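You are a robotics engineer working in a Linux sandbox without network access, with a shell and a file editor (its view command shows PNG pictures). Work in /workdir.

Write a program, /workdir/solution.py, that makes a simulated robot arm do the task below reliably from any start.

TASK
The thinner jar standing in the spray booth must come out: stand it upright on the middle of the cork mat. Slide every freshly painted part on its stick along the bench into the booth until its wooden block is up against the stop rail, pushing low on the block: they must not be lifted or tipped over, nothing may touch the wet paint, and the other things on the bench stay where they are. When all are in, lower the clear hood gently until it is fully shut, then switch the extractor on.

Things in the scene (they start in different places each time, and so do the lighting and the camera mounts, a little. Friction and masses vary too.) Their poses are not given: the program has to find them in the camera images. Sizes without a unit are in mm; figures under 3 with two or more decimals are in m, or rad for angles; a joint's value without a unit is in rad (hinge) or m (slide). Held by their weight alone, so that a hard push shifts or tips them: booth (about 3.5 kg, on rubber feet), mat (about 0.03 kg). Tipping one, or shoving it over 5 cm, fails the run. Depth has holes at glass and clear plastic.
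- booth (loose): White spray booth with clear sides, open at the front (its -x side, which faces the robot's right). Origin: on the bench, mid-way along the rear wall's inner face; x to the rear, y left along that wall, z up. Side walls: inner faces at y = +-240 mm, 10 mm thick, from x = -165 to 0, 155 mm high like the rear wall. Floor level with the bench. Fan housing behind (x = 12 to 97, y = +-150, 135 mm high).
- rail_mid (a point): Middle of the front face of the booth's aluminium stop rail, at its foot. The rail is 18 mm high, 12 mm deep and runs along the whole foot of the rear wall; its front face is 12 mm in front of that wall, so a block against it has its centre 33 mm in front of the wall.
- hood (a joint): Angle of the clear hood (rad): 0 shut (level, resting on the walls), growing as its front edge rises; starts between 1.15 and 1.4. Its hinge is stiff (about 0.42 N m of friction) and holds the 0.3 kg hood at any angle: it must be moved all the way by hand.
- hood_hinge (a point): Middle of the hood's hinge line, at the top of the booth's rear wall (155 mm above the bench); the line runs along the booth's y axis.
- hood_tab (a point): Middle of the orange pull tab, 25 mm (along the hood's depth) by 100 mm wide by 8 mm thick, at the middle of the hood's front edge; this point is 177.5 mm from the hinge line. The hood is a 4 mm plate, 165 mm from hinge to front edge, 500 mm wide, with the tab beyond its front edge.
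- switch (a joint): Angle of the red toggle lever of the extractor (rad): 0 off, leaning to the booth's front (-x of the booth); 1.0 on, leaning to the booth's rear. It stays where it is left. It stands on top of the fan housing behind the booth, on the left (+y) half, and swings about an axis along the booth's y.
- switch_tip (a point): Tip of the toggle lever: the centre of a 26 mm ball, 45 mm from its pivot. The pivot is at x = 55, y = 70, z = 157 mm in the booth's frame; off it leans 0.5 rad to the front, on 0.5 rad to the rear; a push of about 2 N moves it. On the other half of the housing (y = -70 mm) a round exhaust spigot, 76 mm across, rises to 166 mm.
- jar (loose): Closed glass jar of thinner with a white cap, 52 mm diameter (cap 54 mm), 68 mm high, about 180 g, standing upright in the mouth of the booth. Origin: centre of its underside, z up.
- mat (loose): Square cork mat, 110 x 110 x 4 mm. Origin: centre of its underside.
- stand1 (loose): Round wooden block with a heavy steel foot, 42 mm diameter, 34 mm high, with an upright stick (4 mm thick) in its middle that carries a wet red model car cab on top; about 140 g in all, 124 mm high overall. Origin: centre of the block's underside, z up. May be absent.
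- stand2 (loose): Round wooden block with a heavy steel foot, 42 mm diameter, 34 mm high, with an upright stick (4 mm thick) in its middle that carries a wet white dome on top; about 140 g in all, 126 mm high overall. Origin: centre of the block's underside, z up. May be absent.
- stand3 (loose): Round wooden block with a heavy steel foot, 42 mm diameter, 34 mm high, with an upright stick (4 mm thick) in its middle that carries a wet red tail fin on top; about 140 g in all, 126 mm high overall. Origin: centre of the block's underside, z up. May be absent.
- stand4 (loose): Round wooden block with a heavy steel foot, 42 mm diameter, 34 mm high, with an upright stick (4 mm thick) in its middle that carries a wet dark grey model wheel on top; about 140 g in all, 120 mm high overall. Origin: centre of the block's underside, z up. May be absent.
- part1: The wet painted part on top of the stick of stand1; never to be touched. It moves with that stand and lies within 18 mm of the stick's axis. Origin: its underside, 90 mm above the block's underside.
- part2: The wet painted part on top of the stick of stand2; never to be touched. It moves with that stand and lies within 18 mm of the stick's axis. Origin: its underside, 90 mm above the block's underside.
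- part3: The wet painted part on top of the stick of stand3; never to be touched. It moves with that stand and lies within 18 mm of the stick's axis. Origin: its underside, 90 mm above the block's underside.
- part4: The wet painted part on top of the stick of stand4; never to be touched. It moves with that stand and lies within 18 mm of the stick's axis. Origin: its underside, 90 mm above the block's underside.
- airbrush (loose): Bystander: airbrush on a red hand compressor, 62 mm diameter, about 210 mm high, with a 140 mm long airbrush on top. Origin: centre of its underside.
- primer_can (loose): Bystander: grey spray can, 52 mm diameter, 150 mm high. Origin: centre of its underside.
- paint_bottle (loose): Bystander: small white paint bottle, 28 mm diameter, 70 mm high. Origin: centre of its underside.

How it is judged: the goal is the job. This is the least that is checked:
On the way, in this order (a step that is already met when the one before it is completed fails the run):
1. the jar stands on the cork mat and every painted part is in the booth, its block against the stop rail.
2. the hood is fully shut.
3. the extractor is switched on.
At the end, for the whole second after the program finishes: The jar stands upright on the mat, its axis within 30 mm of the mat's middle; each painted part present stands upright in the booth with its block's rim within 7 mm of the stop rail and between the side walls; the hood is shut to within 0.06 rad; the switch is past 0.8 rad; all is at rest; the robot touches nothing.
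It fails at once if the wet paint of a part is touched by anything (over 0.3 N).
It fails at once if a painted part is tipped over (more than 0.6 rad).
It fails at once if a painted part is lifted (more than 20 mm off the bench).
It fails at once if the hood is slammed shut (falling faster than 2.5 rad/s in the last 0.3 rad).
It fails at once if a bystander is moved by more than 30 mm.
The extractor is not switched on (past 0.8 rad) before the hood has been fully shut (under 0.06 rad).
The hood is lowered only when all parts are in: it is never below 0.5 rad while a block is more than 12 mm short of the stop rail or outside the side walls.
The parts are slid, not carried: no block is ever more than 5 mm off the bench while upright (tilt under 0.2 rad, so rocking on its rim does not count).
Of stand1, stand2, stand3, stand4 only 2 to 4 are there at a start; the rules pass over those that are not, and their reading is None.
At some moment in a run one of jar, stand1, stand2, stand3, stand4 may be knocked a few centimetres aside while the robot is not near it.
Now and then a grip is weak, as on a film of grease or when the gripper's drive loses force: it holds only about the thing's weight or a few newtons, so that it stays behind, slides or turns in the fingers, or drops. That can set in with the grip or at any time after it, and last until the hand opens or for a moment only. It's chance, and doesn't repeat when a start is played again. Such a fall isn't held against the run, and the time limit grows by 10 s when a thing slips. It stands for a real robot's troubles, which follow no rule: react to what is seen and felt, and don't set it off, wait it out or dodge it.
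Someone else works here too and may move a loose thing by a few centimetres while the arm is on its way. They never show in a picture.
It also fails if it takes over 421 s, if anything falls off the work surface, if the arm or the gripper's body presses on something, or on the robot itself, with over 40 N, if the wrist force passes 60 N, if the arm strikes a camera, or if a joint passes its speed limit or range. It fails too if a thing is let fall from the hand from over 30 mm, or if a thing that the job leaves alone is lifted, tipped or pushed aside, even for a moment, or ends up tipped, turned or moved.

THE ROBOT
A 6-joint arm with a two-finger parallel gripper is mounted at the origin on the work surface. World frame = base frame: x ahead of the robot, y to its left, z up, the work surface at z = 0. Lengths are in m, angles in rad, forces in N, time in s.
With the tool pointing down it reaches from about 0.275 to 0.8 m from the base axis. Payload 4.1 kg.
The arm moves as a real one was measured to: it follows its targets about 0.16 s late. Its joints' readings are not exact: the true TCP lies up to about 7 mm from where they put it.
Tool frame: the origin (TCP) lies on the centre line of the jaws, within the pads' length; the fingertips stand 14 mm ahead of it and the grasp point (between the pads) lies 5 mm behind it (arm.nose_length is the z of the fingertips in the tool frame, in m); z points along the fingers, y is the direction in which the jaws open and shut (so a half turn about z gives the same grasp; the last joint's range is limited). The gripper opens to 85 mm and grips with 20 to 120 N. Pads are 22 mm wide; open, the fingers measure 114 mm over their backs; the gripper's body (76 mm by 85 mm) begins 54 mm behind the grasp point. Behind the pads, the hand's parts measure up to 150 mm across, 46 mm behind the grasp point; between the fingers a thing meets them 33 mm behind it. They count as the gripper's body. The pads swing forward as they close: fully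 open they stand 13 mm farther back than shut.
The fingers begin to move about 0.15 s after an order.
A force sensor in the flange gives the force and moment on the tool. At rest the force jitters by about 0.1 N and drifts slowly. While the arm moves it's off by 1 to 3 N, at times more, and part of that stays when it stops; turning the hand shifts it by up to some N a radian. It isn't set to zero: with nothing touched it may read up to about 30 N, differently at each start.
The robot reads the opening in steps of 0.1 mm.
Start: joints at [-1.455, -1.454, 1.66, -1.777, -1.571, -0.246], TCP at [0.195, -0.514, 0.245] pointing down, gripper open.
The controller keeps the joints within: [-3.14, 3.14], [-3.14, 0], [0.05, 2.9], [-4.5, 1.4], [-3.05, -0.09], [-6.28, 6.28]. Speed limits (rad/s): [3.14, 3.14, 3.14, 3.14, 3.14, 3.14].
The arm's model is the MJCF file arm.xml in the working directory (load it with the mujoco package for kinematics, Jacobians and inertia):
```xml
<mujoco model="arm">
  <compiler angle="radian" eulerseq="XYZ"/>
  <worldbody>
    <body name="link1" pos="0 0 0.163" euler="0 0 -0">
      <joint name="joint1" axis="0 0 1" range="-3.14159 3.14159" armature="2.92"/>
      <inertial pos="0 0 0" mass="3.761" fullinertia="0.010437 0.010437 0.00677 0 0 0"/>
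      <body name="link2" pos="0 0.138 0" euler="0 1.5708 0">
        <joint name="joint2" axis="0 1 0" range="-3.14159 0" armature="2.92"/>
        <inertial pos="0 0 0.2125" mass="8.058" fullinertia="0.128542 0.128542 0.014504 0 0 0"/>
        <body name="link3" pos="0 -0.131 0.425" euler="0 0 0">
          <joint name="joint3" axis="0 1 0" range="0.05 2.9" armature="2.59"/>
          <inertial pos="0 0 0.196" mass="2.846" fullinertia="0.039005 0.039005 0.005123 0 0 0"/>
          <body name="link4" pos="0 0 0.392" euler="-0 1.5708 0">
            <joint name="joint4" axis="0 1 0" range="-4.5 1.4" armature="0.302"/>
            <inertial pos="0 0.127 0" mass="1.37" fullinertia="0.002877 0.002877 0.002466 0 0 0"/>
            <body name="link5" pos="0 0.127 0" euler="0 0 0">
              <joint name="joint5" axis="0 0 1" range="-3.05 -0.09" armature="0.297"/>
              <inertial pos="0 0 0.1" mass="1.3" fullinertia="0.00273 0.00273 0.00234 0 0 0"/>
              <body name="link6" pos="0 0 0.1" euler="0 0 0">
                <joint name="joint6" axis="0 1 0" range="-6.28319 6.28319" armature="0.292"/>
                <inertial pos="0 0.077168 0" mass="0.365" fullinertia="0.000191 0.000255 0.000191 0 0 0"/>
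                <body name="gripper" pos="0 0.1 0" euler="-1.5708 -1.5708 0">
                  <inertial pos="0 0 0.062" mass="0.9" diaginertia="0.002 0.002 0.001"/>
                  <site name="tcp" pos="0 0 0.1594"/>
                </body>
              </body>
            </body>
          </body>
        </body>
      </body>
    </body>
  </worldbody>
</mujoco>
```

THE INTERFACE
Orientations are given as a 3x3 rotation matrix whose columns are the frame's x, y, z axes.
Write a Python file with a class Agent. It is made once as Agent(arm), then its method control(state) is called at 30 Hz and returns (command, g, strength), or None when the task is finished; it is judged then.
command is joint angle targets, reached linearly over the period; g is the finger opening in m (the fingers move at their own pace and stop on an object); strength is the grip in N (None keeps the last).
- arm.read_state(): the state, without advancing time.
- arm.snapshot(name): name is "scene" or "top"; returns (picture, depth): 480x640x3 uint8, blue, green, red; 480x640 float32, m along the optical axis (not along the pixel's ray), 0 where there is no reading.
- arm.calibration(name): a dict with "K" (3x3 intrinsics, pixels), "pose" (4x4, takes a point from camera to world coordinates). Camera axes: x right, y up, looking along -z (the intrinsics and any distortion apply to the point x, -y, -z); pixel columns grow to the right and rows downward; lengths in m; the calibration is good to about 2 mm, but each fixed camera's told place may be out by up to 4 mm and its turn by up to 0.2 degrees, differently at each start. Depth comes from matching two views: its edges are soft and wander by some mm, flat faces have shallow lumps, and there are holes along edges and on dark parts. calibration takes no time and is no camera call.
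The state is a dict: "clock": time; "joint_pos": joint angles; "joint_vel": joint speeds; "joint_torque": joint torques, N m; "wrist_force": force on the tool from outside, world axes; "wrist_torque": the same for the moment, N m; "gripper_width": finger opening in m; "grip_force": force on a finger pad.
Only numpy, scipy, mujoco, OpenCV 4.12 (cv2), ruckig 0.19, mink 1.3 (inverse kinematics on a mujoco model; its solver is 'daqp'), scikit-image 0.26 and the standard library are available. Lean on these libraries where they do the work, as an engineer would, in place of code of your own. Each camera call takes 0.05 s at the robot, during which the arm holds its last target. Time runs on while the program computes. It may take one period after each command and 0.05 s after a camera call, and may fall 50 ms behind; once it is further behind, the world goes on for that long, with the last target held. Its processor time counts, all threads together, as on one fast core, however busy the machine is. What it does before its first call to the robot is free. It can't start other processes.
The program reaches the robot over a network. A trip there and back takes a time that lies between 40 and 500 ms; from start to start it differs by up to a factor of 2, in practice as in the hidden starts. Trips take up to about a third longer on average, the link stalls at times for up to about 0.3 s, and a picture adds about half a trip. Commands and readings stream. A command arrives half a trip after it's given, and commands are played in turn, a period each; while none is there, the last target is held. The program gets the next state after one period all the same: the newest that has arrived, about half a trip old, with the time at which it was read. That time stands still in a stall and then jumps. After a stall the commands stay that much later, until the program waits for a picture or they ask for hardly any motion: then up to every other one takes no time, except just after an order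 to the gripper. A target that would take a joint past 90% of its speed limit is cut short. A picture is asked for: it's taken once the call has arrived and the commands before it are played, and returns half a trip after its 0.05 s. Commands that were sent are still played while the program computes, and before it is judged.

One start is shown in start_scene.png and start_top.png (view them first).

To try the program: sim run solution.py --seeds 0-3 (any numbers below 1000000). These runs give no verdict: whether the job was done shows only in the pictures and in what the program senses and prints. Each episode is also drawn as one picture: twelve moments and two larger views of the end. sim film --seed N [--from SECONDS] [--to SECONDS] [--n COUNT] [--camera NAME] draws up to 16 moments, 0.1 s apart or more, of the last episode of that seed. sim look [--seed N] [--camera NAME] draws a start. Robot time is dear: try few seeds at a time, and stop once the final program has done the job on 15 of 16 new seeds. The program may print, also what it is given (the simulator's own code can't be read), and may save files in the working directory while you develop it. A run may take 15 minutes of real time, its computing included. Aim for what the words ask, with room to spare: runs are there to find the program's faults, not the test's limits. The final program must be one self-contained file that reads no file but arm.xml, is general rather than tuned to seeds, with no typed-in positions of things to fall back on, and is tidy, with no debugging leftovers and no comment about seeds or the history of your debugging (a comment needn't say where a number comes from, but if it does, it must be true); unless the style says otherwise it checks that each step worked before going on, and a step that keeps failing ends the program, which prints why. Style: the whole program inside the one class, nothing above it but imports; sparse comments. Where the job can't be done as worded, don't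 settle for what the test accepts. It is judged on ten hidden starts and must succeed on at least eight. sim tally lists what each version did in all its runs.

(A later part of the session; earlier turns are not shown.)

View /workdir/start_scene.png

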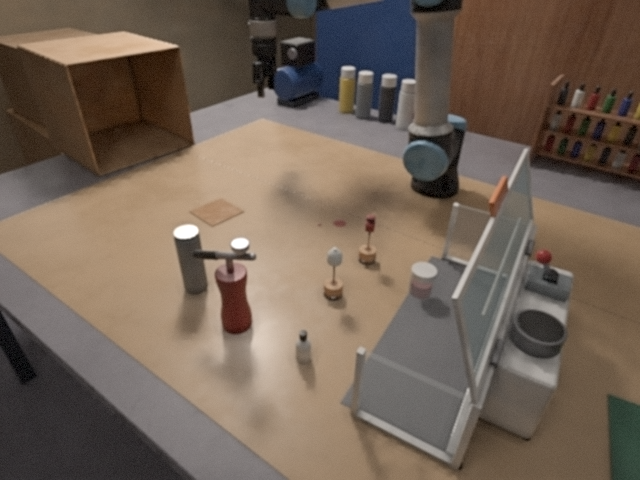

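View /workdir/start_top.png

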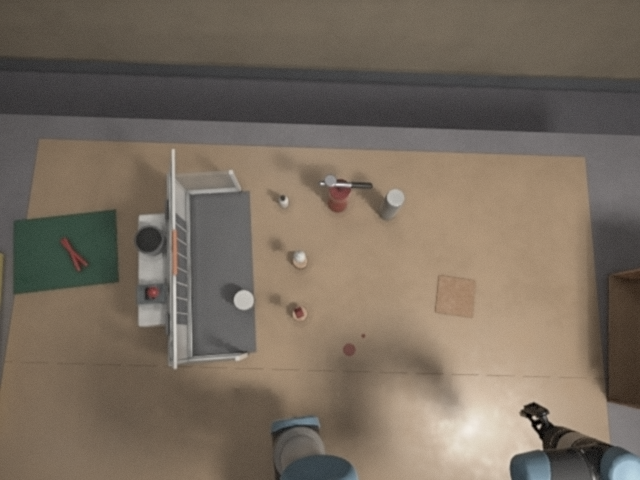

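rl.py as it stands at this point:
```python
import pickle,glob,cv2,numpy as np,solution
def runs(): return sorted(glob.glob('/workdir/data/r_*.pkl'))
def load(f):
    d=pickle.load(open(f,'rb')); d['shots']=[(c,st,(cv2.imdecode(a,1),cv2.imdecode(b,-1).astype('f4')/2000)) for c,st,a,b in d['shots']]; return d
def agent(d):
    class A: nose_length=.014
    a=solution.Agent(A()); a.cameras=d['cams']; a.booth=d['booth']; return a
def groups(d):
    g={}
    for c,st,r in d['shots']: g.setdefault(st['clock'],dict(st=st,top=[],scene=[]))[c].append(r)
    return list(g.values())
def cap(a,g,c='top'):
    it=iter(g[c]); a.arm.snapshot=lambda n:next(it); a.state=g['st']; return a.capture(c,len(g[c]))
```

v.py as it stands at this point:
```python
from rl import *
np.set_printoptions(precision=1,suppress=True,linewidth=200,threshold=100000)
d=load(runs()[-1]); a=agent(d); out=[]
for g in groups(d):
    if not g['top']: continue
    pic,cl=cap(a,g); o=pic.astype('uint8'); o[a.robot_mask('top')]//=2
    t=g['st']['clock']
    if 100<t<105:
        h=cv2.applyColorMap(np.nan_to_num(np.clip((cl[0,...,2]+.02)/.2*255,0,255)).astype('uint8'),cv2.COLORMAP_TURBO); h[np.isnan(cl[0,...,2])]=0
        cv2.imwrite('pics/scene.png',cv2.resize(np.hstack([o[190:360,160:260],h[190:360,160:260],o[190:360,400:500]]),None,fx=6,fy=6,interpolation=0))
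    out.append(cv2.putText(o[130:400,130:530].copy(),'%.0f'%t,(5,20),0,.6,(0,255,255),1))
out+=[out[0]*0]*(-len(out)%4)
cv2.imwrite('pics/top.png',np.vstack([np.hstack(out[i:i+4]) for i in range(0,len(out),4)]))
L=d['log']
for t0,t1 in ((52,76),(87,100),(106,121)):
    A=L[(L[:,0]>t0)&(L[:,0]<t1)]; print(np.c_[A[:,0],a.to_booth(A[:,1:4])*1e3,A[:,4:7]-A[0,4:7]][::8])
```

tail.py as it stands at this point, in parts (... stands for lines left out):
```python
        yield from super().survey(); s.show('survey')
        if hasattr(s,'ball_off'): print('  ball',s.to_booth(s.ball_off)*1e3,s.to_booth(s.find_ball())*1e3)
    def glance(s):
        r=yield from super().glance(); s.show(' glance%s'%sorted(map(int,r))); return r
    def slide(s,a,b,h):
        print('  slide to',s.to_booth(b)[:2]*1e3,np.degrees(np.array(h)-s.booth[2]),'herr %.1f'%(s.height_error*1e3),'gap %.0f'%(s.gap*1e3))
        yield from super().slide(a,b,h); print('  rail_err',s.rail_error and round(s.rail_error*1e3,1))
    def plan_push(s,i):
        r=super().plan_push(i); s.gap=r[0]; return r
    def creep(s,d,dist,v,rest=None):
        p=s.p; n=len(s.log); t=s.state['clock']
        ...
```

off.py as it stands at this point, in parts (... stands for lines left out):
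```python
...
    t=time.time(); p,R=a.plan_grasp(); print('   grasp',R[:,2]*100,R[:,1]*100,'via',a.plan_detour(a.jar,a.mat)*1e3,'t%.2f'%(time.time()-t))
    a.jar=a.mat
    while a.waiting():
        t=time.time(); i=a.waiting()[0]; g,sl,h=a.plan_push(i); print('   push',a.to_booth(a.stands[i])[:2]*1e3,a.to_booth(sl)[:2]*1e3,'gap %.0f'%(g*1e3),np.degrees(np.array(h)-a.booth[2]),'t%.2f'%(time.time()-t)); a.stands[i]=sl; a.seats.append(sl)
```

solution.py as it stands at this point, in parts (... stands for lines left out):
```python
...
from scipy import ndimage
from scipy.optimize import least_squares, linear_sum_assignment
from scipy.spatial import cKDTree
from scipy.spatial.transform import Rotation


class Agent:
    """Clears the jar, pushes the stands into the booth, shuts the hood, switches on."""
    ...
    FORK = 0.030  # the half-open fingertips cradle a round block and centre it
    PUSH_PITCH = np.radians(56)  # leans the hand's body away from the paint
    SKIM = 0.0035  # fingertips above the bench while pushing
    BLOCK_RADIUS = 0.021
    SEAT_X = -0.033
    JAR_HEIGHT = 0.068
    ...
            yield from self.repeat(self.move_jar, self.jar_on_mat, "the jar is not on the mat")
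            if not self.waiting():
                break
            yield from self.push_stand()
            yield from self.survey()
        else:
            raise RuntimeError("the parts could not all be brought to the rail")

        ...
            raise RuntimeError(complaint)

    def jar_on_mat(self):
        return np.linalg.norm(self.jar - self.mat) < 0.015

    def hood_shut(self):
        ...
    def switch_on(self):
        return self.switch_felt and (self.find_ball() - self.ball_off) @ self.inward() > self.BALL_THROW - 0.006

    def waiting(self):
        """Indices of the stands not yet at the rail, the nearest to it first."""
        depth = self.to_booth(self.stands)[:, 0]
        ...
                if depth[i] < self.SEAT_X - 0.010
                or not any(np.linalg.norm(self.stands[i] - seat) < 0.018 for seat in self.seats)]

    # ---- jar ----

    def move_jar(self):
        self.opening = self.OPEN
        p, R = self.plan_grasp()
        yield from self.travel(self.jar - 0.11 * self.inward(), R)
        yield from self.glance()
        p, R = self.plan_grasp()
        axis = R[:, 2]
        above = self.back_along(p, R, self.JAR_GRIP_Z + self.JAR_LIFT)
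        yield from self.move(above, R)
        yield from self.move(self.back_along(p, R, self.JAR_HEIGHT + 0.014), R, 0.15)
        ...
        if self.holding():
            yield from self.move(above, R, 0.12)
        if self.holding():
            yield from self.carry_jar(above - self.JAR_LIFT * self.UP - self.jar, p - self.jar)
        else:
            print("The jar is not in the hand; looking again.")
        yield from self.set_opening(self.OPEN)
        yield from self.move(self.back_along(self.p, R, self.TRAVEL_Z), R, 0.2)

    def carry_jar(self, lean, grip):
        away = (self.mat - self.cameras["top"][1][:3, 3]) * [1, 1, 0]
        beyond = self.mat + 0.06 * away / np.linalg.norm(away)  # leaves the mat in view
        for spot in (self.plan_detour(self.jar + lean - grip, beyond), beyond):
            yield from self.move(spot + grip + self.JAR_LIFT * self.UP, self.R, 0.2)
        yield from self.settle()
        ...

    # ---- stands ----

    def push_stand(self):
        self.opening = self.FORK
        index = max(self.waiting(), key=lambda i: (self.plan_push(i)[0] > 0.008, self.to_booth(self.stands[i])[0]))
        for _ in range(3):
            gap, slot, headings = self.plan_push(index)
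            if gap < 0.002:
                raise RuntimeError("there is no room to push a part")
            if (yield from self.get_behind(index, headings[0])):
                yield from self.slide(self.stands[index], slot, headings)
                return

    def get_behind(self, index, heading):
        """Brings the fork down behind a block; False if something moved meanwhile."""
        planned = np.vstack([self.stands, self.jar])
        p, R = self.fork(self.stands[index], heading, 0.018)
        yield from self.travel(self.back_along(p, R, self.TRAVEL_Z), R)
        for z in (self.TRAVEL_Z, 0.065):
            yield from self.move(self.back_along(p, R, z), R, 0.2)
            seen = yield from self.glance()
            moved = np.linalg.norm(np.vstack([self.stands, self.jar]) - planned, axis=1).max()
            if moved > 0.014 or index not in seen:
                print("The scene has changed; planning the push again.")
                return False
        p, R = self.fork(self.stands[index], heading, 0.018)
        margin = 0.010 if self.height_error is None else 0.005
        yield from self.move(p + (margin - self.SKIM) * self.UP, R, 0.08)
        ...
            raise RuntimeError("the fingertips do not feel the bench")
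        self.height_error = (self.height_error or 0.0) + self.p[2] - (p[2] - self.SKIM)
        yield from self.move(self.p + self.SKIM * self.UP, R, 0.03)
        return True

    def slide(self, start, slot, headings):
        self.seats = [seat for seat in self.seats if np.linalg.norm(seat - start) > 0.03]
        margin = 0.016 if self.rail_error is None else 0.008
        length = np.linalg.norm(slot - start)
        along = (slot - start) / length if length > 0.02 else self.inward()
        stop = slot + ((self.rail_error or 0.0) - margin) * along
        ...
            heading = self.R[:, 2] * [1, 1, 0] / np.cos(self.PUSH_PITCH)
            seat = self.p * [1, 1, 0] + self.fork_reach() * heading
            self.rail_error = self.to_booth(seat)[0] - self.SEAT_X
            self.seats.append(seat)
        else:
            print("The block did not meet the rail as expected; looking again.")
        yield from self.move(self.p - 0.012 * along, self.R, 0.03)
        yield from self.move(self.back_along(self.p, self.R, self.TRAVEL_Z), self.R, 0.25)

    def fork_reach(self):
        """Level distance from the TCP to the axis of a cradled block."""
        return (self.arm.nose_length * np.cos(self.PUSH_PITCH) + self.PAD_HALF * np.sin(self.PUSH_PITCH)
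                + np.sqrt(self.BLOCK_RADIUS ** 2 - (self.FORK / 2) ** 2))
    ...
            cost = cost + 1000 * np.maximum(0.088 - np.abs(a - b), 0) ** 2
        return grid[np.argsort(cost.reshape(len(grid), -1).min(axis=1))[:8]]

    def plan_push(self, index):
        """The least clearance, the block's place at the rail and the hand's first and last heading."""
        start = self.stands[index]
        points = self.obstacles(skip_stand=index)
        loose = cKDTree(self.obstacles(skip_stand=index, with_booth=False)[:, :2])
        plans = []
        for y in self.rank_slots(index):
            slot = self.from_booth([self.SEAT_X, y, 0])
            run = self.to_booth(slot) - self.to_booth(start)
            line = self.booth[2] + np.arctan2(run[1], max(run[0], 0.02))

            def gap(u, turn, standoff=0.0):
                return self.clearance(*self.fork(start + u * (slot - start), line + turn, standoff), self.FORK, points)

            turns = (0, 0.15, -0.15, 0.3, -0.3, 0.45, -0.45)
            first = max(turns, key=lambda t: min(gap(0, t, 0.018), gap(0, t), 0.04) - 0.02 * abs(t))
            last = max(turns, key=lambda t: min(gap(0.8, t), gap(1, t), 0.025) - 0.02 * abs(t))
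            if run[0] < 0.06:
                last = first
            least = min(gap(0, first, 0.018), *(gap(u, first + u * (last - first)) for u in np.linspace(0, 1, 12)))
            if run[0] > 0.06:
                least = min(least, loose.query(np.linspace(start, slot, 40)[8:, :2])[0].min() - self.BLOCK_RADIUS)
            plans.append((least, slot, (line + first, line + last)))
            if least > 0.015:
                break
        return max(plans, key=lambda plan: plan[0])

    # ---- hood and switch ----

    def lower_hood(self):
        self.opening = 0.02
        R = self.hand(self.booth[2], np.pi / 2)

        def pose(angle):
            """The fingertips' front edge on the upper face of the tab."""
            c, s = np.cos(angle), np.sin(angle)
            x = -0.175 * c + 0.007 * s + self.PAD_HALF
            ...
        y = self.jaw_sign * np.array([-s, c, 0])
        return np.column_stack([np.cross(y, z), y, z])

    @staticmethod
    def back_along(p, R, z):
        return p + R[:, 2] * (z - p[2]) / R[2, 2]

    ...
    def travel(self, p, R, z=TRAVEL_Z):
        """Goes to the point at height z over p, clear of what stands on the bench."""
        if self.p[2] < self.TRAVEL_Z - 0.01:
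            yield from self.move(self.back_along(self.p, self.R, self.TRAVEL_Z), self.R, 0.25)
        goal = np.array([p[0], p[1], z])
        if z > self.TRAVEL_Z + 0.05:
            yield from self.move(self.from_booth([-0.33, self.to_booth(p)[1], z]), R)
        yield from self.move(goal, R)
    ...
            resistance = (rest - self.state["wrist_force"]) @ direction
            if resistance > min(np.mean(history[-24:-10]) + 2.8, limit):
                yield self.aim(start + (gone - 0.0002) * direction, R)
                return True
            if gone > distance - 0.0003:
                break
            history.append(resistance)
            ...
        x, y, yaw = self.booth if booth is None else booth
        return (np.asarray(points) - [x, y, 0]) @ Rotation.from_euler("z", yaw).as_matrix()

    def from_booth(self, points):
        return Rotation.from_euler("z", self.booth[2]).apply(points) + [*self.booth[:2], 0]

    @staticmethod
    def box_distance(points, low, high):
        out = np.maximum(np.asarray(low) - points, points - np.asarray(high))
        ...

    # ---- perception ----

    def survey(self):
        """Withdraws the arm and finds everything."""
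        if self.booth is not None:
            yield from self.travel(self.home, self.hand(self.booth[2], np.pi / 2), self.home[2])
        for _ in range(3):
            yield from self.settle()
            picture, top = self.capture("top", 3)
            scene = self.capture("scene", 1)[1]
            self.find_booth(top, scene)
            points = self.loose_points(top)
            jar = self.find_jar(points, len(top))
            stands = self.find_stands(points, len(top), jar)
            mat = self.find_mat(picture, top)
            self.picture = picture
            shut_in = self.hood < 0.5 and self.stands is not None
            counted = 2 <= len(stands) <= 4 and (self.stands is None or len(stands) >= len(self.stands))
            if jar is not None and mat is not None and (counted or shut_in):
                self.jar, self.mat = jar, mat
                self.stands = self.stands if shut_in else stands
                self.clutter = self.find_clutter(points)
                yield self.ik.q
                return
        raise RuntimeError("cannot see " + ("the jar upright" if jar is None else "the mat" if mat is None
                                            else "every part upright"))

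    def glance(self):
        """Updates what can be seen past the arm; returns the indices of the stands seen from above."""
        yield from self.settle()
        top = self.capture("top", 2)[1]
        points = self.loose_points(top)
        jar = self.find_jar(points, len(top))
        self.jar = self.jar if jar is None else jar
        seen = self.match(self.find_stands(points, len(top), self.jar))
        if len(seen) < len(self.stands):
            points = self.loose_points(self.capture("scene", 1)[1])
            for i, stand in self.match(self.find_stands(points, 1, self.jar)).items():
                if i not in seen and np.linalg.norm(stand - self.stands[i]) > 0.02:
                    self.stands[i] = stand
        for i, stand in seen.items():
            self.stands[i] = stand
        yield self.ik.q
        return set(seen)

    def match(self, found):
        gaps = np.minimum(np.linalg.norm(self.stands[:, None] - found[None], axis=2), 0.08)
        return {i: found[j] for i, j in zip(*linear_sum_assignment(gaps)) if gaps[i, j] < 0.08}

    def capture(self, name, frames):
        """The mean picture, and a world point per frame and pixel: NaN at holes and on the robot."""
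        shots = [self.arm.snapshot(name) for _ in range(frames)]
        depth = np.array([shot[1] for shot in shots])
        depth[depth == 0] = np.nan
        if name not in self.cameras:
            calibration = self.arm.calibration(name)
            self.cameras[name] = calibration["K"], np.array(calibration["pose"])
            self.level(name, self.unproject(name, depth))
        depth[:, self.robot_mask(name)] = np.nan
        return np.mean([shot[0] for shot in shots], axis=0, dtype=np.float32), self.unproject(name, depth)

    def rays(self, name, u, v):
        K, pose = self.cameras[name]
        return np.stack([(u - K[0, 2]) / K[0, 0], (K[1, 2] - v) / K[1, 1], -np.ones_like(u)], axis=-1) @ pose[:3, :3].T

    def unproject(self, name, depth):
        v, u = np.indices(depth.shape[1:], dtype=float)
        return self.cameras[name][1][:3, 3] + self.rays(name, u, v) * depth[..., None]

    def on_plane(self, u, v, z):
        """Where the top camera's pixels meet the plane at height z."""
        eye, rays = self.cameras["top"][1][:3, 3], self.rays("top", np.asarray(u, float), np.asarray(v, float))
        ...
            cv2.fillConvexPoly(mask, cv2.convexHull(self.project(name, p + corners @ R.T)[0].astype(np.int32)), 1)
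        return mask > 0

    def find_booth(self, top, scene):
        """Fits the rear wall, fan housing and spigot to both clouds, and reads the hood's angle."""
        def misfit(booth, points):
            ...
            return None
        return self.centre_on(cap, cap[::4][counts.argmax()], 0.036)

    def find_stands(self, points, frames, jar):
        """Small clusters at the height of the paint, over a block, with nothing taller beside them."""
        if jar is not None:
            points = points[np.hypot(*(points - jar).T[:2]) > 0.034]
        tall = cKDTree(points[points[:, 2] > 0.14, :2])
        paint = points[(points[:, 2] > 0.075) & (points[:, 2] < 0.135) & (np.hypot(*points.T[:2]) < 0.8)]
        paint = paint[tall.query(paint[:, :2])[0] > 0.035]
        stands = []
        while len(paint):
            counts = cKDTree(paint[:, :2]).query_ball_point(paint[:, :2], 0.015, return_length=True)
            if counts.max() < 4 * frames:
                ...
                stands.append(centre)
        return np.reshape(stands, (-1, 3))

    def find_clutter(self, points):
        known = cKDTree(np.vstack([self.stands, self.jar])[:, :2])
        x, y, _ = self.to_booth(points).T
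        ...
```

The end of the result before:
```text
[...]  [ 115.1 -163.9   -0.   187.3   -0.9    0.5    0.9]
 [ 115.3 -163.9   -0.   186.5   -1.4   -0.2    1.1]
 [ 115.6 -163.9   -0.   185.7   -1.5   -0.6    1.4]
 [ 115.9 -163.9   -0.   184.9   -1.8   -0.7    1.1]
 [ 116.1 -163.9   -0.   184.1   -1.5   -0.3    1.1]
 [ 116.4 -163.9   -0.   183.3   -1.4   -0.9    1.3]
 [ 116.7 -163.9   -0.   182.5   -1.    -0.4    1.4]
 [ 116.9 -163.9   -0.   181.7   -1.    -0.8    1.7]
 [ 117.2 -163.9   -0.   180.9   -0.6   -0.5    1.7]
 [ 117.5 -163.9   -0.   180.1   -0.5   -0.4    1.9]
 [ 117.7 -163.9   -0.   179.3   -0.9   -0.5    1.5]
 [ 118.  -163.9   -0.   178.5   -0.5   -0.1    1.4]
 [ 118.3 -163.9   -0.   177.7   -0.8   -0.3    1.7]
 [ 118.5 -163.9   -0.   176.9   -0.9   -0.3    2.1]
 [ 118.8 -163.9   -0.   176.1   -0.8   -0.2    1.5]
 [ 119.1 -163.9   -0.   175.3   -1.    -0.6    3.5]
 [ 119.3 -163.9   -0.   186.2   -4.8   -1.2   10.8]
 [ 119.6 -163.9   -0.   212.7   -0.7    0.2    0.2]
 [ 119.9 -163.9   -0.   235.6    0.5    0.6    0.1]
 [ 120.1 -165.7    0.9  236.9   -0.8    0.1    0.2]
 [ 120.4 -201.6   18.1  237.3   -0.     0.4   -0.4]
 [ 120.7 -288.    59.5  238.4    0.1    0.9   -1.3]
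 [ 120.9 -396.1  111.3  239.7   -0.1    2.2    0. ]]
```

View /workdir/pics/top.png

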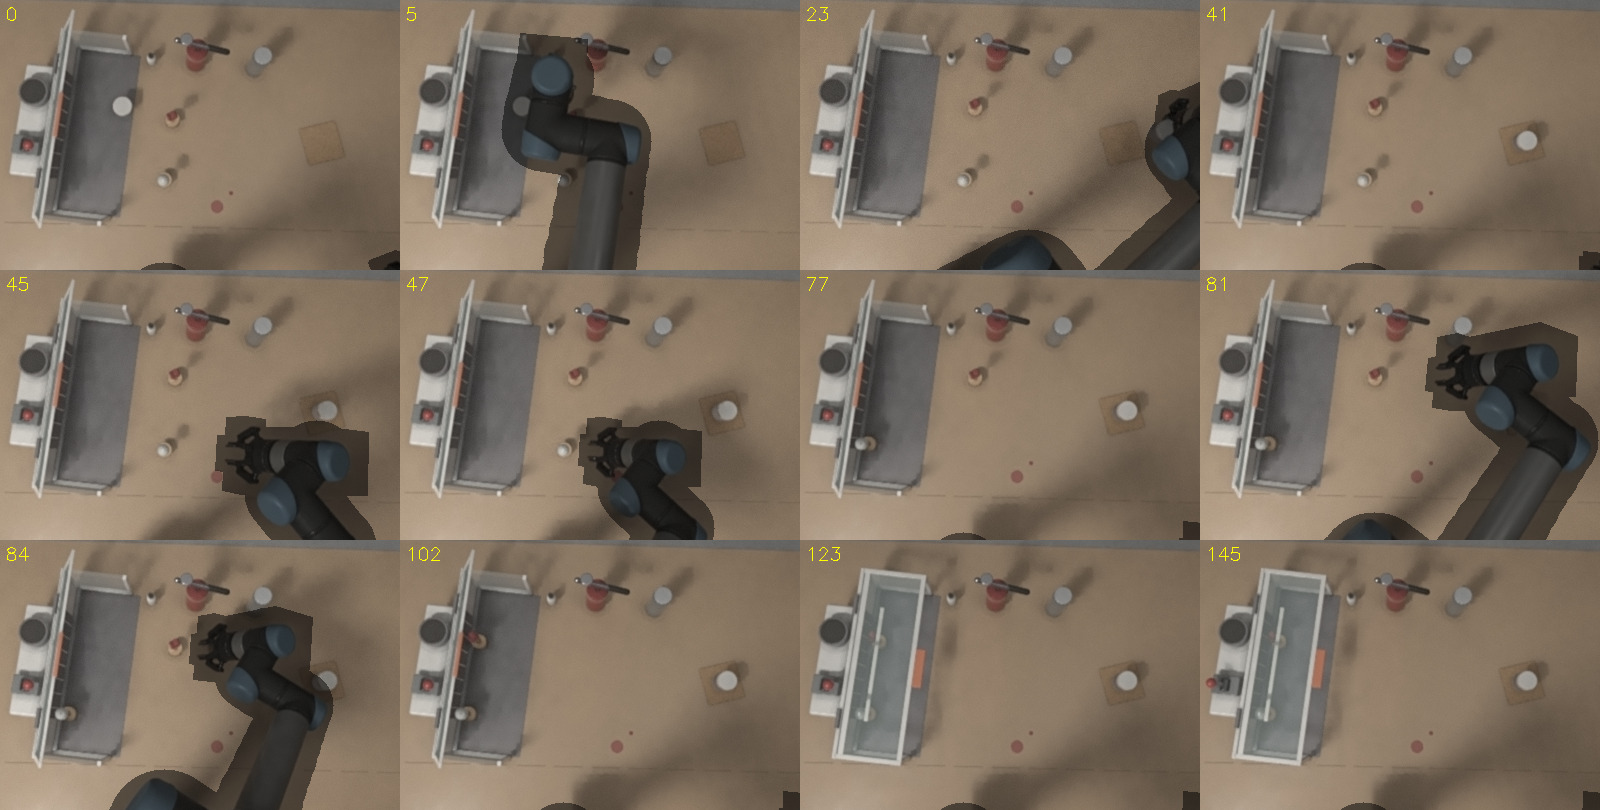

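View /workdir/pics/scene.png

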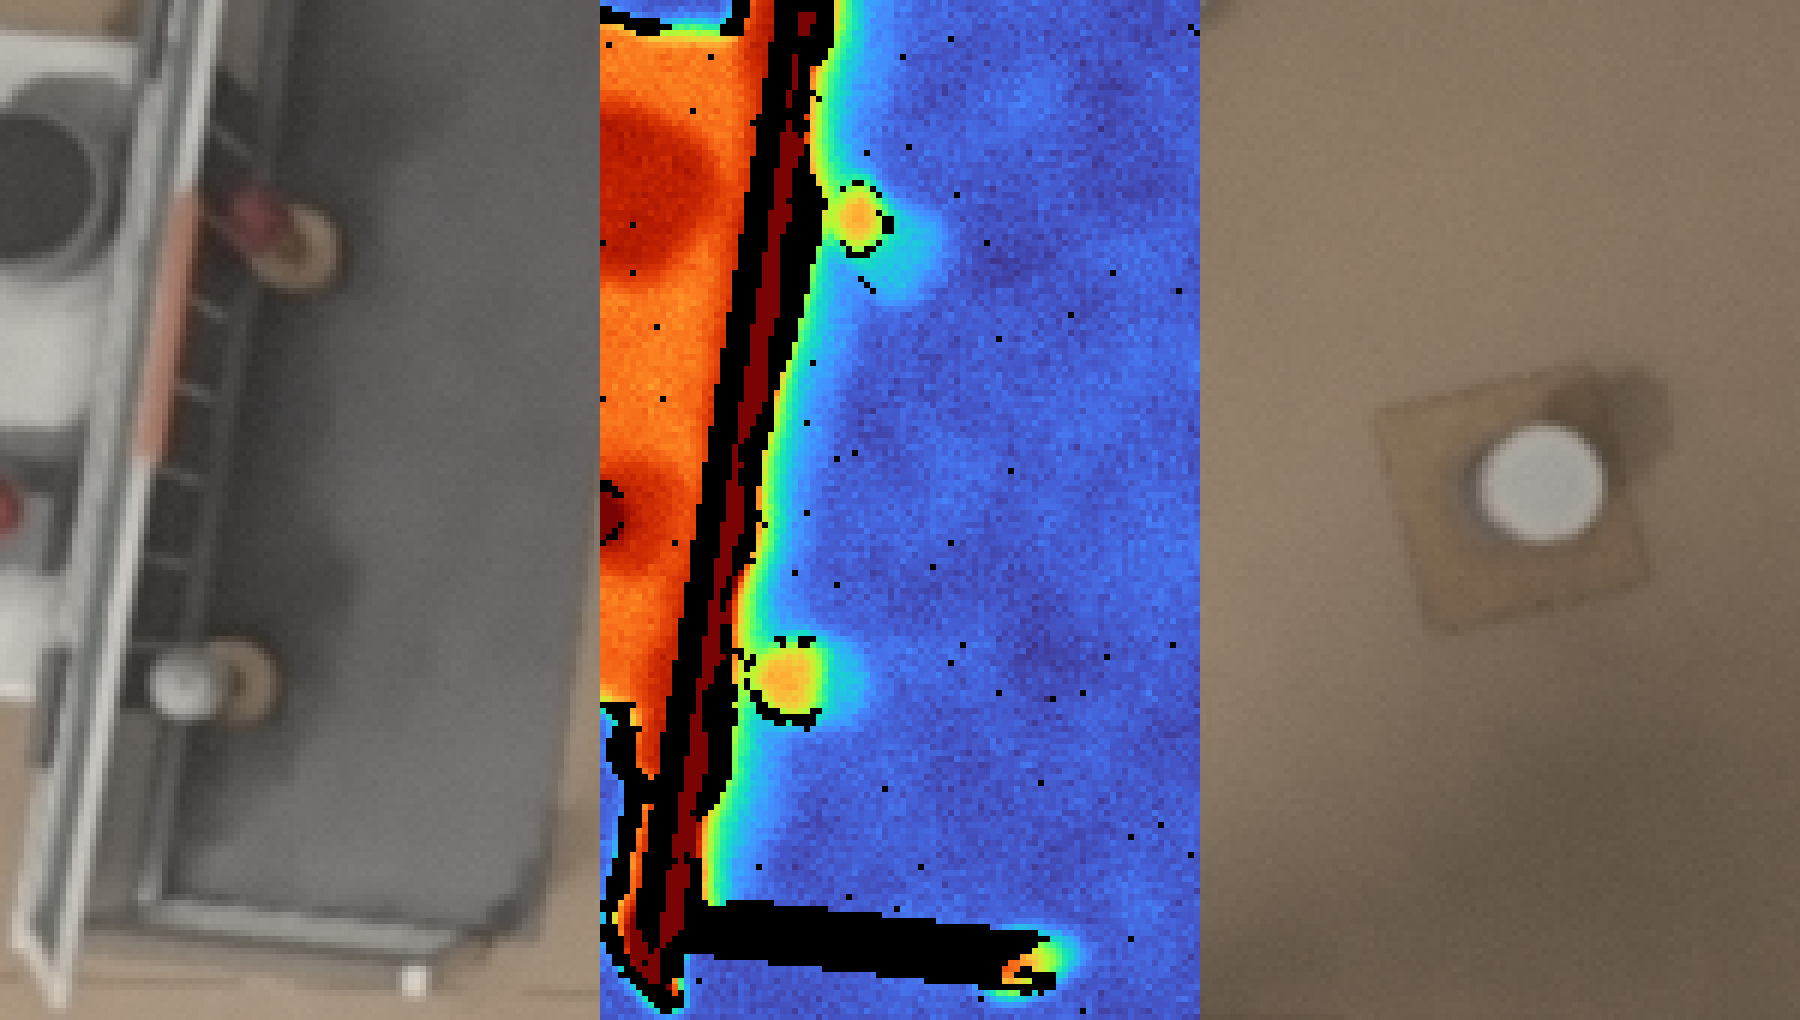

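```bash
cd /workdir; cat > ed.py <<'E'
s=open('solution.py').read()
def rep(a,b):
    global s
    assert s.count(a)==1,(s.count(a),a); s=s.replace(a,b)
def between(a,b,new):
    global s
    i=s.index(a); j=s.index(b,i); s=s[:i]+new+s[j:]
E
python - <<'E'
exec(open('ed.py').read())
rep('''            yield from self.push_stand()
            yield from self.survey()
''','''            seat = yield from self.push_stand()
            yield from self.survey()
            if seat is not None:
                self.confirm(seat)
''')
rep("self.jar - self.mat) < 0.015","self.jar - self.mat) < 0.016")
between("    def waiting(self)","    # ---- jar",'''    def confirm(self, seat):
        """Notes a block as seated if it is seen where the hand felt it meet the rail."""
        for stand, (x, y, _) in zip(self.stands, self.to_booth(self.stands)):
            if x > self.SEAT_X - 0.012 and abs(y - self.to_booth(seat)[1]) < 0.018:
                self.seats.append(stand.copy())

    def waiting(self):
        return [i for i, stand in enumerate(self.stands)
                if not any(np.linalg.norm(stand - seat) < 0.006 for seat in self.seats)]

''')
rep('''        p, R = self.plan_grasp()
        yield from self.travel(self.jar - 0.11 * self.inward(), R)
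        yield from self.glance()
''','''        yield from self.travel(self.jar - 0.09 * self.inward(), self.hand(self.booth[2], self.PUSH_PITCH))
        if not (yield from self.glance()):
            return
''')
rep("self.carry_jar(above - self.JAR_LIFT * self.UP - self.jar, p - self.jar)","self.carry_jar(p - self.jar)")
rep("def carry_jar(self, lean, grip)","def carry_jar(self, grip)")
rep("self.plan_detour(self.jar + lean - grip, beyond)","self.plan_detour((self.p - grip) * [1, 1, 0], beyond)")
rep("self.mat + 0.06 * away","self.mat + 0.075 * away")
between("    def push_stand(self)","        p, R = self.fork(self.stands[index], heading, 0.018)\n        margin",'''    def push_stand(self):
        """Pushes the waiting stand nearest the booth; returns where its block met the rail, or None."""
        self.opening = self.FORK
        plans = {i: self.plan_push(i) for i in self.waiting()}
        index = max(plans, key=lambda i: (min(plans[i][0], 0.008), self.to_booth(self.stands[i])[0]))
        gap, slot, headings = plans[index]
        if gap < 0.002:
            raise RuntimeError("there is no room to push a part")
        planned = self.stands[index].copy()
        p, R = self.fork(planned, headings[0], self.STANDOFF)
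        yield from self.travel(self.back_along(p, R, self.TRAVEL_Z), R)
        for z in (self.TRAVEL_Z, 0.065):
            yield from self.move(self.back_along(p, R, z), R, 0.2)
            if (not (yield from self.glance()) or np.linalg.norm(self.stands[index] - planned) > 0.012
                    or self.push_gap(index, slot, headings) < min(gap - 0.005, 0.008)):
                return print("Something has moved; planning the push again.")
        yield from self.touch_bench(*self.fork(self.stands[index], headings[0], self.STANDOFF))
        return (yield from self.slide(self.stands[index], slot, headings))

    def touch_bench(self, p, R):
        """Finds the bench's true height under the fork and leaves the fork skimming it."""
''')
rep("        p, R = self.fork(self.stands[index], heading, 0.018)\n        margin","        margin")
rep('''R, 0.03)
        return True
''','''R, 0.03)
''')
rep("    BLOCK_RADIUS =","    STANDOFF = 0.018\n    BLOCK_RADIUS =")
rep('''        self.seats = [seat for seat in self.seats if np.linalg.norm(seat - start) > 0.03]
        margin = 0.016 if self.rail_error is None else 0.008
''','''        margin = 0.016 if self.rail_error is None else 0.009
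''')
rep('''            self.seats.append(seat)
        else:
''','''        else:
            seat = None
''')
rep('''self.TRAVEL_Z), self.R, 0.25)

    def fork_reach''','''self.TRAVEL_Z), self.R, 0.25)
        return seat

    def fork_reach''')
between("    def plan_push(self","    # ---- hood and",'''    def plan_push(self, index):
        """The least clearance, the block's place at the rail and the hand's first and last heading."""
        start = self.stands[index]
        points = self.obstacles(skip_stand=index)
        plans = []
        for y in self.rank_slots(index):
            slot = self.from_booth([self.SEAT_X, y, 0])
            run = self.to_booth(slot) - self.to_booth(start)
            line = self.booth[2] + np.arctan2(run[1], max(run[0], 0.02))

            def gap(u, turn, standoff=0.0):
                return self.clearance(*self.fork(start + u * (slot - start), line + turn, standoff), self.FORK, points)

            turns = (0, 0.15, -0.15, 0.3, -0.3, 0.45, -0.45)
            first = max(turns, key=lambda t: min(gap(0, t, self.STANDOFF), gap(0, t), 0.04) - 0.02 * abs(t))
            last = max(turns, key=lambda t: min(gap(0.8, t), gap(1, t), 0.025) - 0.02 * abs(t))
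            headings = line + first, line + (last if run[0] > 0.06 else first)
            plans.append((self.push_gap(index, slot, headings), slot, headings))
            if plans[-1][0] > 0.015:
                break
        return max(plans, key=lambda plan: plan[0])

    def push_gap(self, index, slot, headings):
        """The least clearance of the hand, and of the stand it pushes, from everything else."""
        start = self.stands[index]
        points = self.obstacles(skip_stand=index)
        poses = [self.fork(start, headings[0], self.STANDOFF)]
        poses += map(self.fork, np.linspace(start, slot, 14), np.linspace(*headings, 14))
        gaps = [self.clearance(p, R, self.FORK, points) for p, R in poses]
        if np.linalg.norm(slot - start) > 0.06:
            loose = cKDTree(self.obstacles(skip_stand=index, with_booth=False)[:, :2])
            gaps.append(loose.query(np.linspace(start, slot, 40)[8:, :2])[0].min() - self.BLOCK_RADIUS)
        return min(gaps)

''')
between("    def survey(self)","    def capture(self",'''    def survey(self):
        """Withdraws the arm and finds everything."""
        if self.booth is not None:
            yield from self.travel(self.home, self.hand(self.booth[2], np.pi / 2), self.home[2])
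        for _ in range(3):
            yield from self.settle()
            self.picture, top = self.capture("top", 3)
            scene = self.capture("scene", 1)[1]
            if self.booth is None:
                self.booth = self.fit_booth(self.guess_booth(top[0]), self.picture, top, scene)
            booth = self.fit_booth(self.booth, self.picture, top, scene)
            if self.shifted(booth):
                self.booth, self.rail_error, self.seats = booth, None, []
            self.hood = self.find_hood(top, scene)
            points = self.loose_points(top)
            jar = self.find_jar(points, len(top))
            mat = self.find_mat(self.picture, top)
            shut_in = self.hood < 0.5 and self.stands is not None
            stands = self.stands if shut_in else self.find_stands(points, len(top), jar, self.picture)
            counted = 2 <= len(stands) <= 4 and (self.stands is None or len(stands) >= len(self.stands))
            if jar is not None and mat is not None and counted:
                self.jar, self.mat, self.stands = jar, mat, stands
                self.clutter = self.find_clutter(points)
                self.seats = [seat for seat in self.seats if np.linalg.norm(stands - seat, axis=1).min() < 0.006]
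                yield self.ik.q
                return
        raise RuntimeError("cannot see " + ("the jar upright" if jar is None else "the mat" if mat is None
                                            else "every part upright"))

    def glance(self):
        """Updates what can be seen past the arm; False if only a survey can tell where things are."""
        yield from self.settle()
        picture, top = self.capture("top", 2)
        scene = self.capture("scene", 1)[1]
        masked = cKDTree(np.argwhere(self.robot_mask("top"))[::3, ::-1])

        def in_view(p, radius, heights):
            pixels, scale = self.project("top", p + np.outer(heights, self.UP))
            return (masked.query(pixels)[0] > radius * scale).all()

        sure = not self.shifted(self.fit_booth(self.booth, picture, top, scene))
        points = self.loose_points(top)
        jar = self.find_jar(points, len(top))
        if jar is None:
            sure &= not in_view(self.jar, 0.03, [self.JAR_HEIGHT])
        elif in_view(jar, 0.03, [self.JAR_HEIGHT]) or np.linalg.norm(jar - self.jar) > 0.02:
            self.jar = jar
        if self.hood > 0.5:
            above = self.match(self.find_stands(points, len(top), self.jar, picture))
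            aside = self.match(self.find_stands(self.loose_points(scene), 1, self.jar))
            for i, stand in enumerate(self.stands):
                found = above.get(i, aside.get(i, stand))
                clear = in_view(found, 0.022, [0.03, 0.11])
                sure &= i in above or not clear
                if (clear and i in above) or np.linalg.norm(found - stand) > 0.022:
                    self.stands[i] = found
        self.clutter = np.vstack([self.clutter, self.find_clutter(points)])
        yield self.ik.q
        return sure

    def shifted(self, booth):
        return np.linalg.norm((booth - self.booth) * [1, 1, 0.2]) > 0.015

    def match(self, found):
        gaps = np.minimum(np.linalg.norm(self.stands[:, None] - found[None], axis=2), 0.08)
        return {i: found[j] for i, j in zip(*linear_sum_assignment(gaps)) if gaps[i, j] < 0.08}

''')
rep('''    def from_booth(self, points):
        return Rotation.from_euler("z", self.booth[2]).apply(points) + [*self.booth[:2], 0]
''','''    def from_booth(self, points, booth=None):
        x, y, yaw = self.booth if booth is None else booth
        return np.asarray(points) @ Rotation.from_euler("z", yaw).as_matrix().T + [x, y, 0]
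''')
between("    def find_booth(self","    @staticmethod\n    def guess_booth",'''    def rectify(self, picture, xs, ys, z, booth=None):
        """World points of a level grid in the booth's frame, and the top picture's log colours there."""
        grid = self.from_booth(np.stack(np.broadcast_arrays(xs[None], ys[:, None], z), axis=-1), booth)
        pixels = self.project("top", grid.reshape(-1, 3))[0].reshape(len(ys), len(xs), 2).astype(np.float32)
        return grid, np.log(cv2.remap(picture, pixels, None, cv2.INTER_LINEAR) + 1)

    def fit_booth(self, booth, picture, top, scene):
        """Fits rear wall, fan housing and spigot to the clouds; the floor's front edge sharpens the yaw."""
        def misfit(pose, points):
            local = self.to_booth(points, pose)
            spigot = np.maximum(np.hypot(local[:, 0] - 0.055, local[:, 1] + 0.07) - 0.038, local[:, 2] - 0.166)
            return np.min([self.box_distance(local, (0, -0.25, -1), (0.012, 0.25, self.HINGE_Z)),
                           self.box_distance(local, (0, -0.15, -1), (0.097, 0.15, 0.135)), spigot], axis=0)

        def near(pose, band):
            x, y, z = self.to_booth(points, pose).T
            modelled = (z < 0.125) | ((z < 0.15) & ((x < 0.015) | (y < 0.02)))
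            chosen = points[modelled & (np.abs(misfit(pose, points)) < band)]
            if len(chosen) < 300:
                raise RuntimeError("cannot see the booth")
            return chosen[::1 + len(chosen) // 3000]

        points = np.vstack([top.reshape(-1, 3)[::2], scene.reshape(-1, 3)[::2]])
        points = points[(points[:, 2] > 0.03) & (np.hypot(*(points[:, :2] - booth[:2]).T) < 0.35)]
        booth = least_squares(misfit, booth, args=(near(booth, 0.04),), loss="cauchy", f_scale=0.003).x

        grid, colour = self.rectify(picture, np.arange(-0.22, -0.15, 0.001), np.arange(-0.22, 0.22, 0.003), 0.0, booth)
        step = -ndimage.gaussian_filter1d(colour[..., 2] - colour[..., 0], 2.5, axis=1, order=1)
        edge = grid[np.arange(len(grid)), step.argmax(axis=1)][step.max(axis=1) > 0.012]
        yaw = booth[2]
        if len(edge) > 60:
            x, y, _ = self.to_booth(edge, booth).T
            yaw -= np.arctan(siegelslopes(x, y)[0])
        chosen = near(booth, 0.012)
        place = least_squares(lambda xy: misfit([*xy, yaw], chosen), booth[:2], loss="cauchy", f_scale=0.003).x
        return np.array([*place, yaw])

    def find_hood(self, top, scene):
        x, y, z = (self.to_booth(np.vstack([top.reshape(-1, 3), scene.reshape(-1, 3)])) - self.HINGE_Z * self.UP).T
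        edge = (np.abs(np.hypot(x, z) - 0.17) < 0.025) & (np.abs(y) < 0.2) & (z > -0.015) & (x < 0.02)
        if edge.sum() < 20:
            raise RuntimeError("cannot see the hood")
        return np.median(np.arctan2(z[edge], -x[edge]))

''')
rep("from scipy.spatial.transform import Rotation\n","from scipy.spatial.transform import Rotation\nfrom scipy.stats import siegelslopes\n")
rep("def find_stands(self, points, frames, jar):","def find_stands(self, points, frames, jar, picture=None):")
rep("        stands = []\n","        stands = [] if picture is None else self.find_blocks(picture)\n")
rep('''        paint = paint[tall.query(paint[:, :2])[0] > 0.035]
''','''        paint = paint[(tall.query(paint[:, :2])[0] > 0.035) & (self.to_booth(paint)[:, 0] < -0.08)]
''')
rep('''    def find_clutter(''','''    def find_blocks(self, picture):
        """Wood against the booth's grey floor, where the hood may hide the paint from above."""
        grid, colour = self.rectify(picture, np.arange(-0.15, -0.008, 0.002), np.arange(-0.23, 0.23, 0.002), 0.028)
        yellow, red = (ratio - np.median(ratio) for ratio in np.moveaxis(np.diff(colour), -1, 0))
        wood = ((yellow > 0.1) & (red > 0.06) & (red < 0.33)).astype(np.float32)
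        x, y = np.meshgrid(*[np.arange(-14, 15) * 0.002] * 2)
        radius = np.hypot(x, y)
        # Only the front of the outline counts: the part overlaps the rear.
        template = np.where(radius < self.BLOCK_RADIUS, 1 - 0.7 * (x > 0), -1.0 * (x < 0) * (radius < 0.028))
        score = cv2.filter2D(wood, -1, template / template[template > 0].sum(), borderType=cv2.BORDER_CONSTANT)
        blocks = []
        while score.max() > 0.35:
            blocks.append(grid[np.unravel_index(score.argmax(), score.shape)] * [1, 1, 0])
            score[np.hypot(*(grid - blocks[-1]).T[:2]).T < 0.034] = 0
        return blocks

    def find_clutter(''')
open('solution.py','w').write(s)
s=open('tail.py').read()
rep("s.show(' glance%s'%sorted(map(int,r)))","s.show(' glance %s'%r)")
rep("        yield from super().slide(a,b,h); print('  rail_err',s.rail_error and round(s.rail_error*1e3,1))","        r=yield from super().slide(a,b,h); print('  rail_err',s.rail_error and round(s.rail_error*1e3,1)); return r")
rep("def plan_push(s,i):\n        r=super().plan_push(i); s.gap=r[0]; return r","def push_gap(s,*a):\n        s.gap=super().push_gap(*a); return s.gap")
open('tail.py','w').write(s)
E
sed -i 's/i=a.waiting()\[0\]/i=max(a.waiting(),key=lambda i:a.to_booth(a.stands[i])[0])/' off.py
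OMP_NUM_THREADS=1 python off.py | grep -A1 booth
cat > v.py <<'E'
from rl import *
import time
np.set_printoptions(precision=1,suppress=True,linewidth=200,threshold=100000)
d=load(runs()[-1]); a=agent(d); out=[]
for g in groups(d):
    if not g['top']: continue
    pic,cl=cap(a,g); sc=cap(a,g,'scene')[1] if g['scene'] else cl[:0]
    b=a.fit_booth(d['booth'],pic,cl,sc)
    if g['st']['clock']<1: a.booth=b
    bl=a.find_blocks(pic)
    print(round(g['st']['clock']),len(sc),b*1e3,[a.to_booth(x)[:2]*1e3 for x in bl])
E
python v.py
```

```text
0 t0.39 booth [ 562.  327. 1453.] hood 1.27 jar [466. 177.] mat [ 543. -423.] ball [ 38.  65. 196.] 263
   top [[578.0, 41.0], [423.0, 44.0], [597.0, -203.0], [436.0, -225.0]]
--
1 t0.32 booth [ 561.  361. 1680.] hood 1.22 jar [590. 195.] mat [ 508. -423.] ball [ 38.  74. 196.] 287
   top [[428.0, -194.0], [436.0, 23.0], [605.0, -188.0]]
--
2 t0.31 booth [ 549.  331. 1474.] hood 1.31 jar [491. 171.] mat [ 477. -430.] ball [ 36.  68. 196.] 281
   top [[593.0, 51.0], [600.0, -215.0], [427.0, 26.0], [430.0, -212.0]]
--
3 t0.30 booth [ 543.  330. 1591.] hood 1.37 jar [557. 156.] mat [ 486. -417.] ball [ 35.  69. 196.] 322
   top [[433.0, -224.0], [606.0, 23.0], [439.0, 29.0]]
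--
4 t0.31 booth [ 578.  339. 1467.] hood 1.29 jar [582. 174.] mat [ 483. -414.] ball [ 37.  72. 196.] 303
   top [[435.0, 23.0], [572.0, -207.0], [581.0, 47.0]]
--
5 t0.32 booth [ 572.  351. 1515.] hood 1.26 jar [584. 176.] mat [ 472. -437.] ball [ 35.  70. 196.] 285
   top [[420.0, -203.0], [569.0, -200.0], [599.0, 26.0], [428.0, 28.0]]
--
6 t0.32 booth [ 563.  336. 1544.] hood 1.38 jar [529. 180.] mat [ 502. -418.] ball [ 38.  77. 196.] 264
   top [[436.0, -198.0], [452.0, 13.0], [584.0, -195.0]]
--
7 t0.33 booth [ 561.  354. 1509.] hood 1.39 jar [473. 188.] mat [ 547. -415.] ball [ 36.  72. 196.] 281
   top [[564.0, -227.0], [457.0, -217.0]]
--
8 t0.33 booth [ 553.  355. 1639.] hood 1.22 jar [584. 198.] mat [ 506. -436.] ball [ 36.  71. 196.] 272
   top [[583.0, 15.0], [580.0, -230.0], [429.0, 12.0]]
--
9 t0.35 booth [ 570.  330. 1638.] hood 1.21 jar [506. 169.] mat [ 565. -438.] ball [ 38.  61. 196.] 245
   top [[428.0, 12.0], [609.0, -191.0], [454.0, -215.0]]
--
10 t0.40 booth [ 580.  328. 1485.] hood 1.22 jar [635. 150.] mat [ 552. -430.] ball [ 29.  71. 196.] 296
   top [[432.0, 28.0], [602.0, 10.0]]
--
11 t0.33 booth [ 543.  337. 1459.] hood 1.30 jar [440. 176.] mat [ 481. -410.] ball [ 35.  71. 196.] 346
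   top [[438.0, -187.0], [595.0, 41.0], [439.0, 38.0]]
0 1 [ 580.7  329.  1485. ] []
5 1 [ 581.5  327.2 1504.5] []
23 0 [ 581.   320.3 1486.8] []
41 1 [ 580.7  329.  1484.8] []
45 0 [ 579.1  319.9 1481.7] []
47 0 [ 579.3  320.3 1480.4] []
77 1 [ 580.9  328.8 1484.5] [array([-42., 132.])]
81 0 [ 580.2  320.2 1483.8] [array([-42., 132.])]
84 0 [ 580.1  320.3 1482.7] [array([-44., 132.])]
102 1 [ 580.5  329.1 1484.3] [array([-44., -74.]), array([-42., 132.])]
123 1 [ 581.   329.8 1487.4] []
145 1 [ 581.2  330.2 1486.1] []
```

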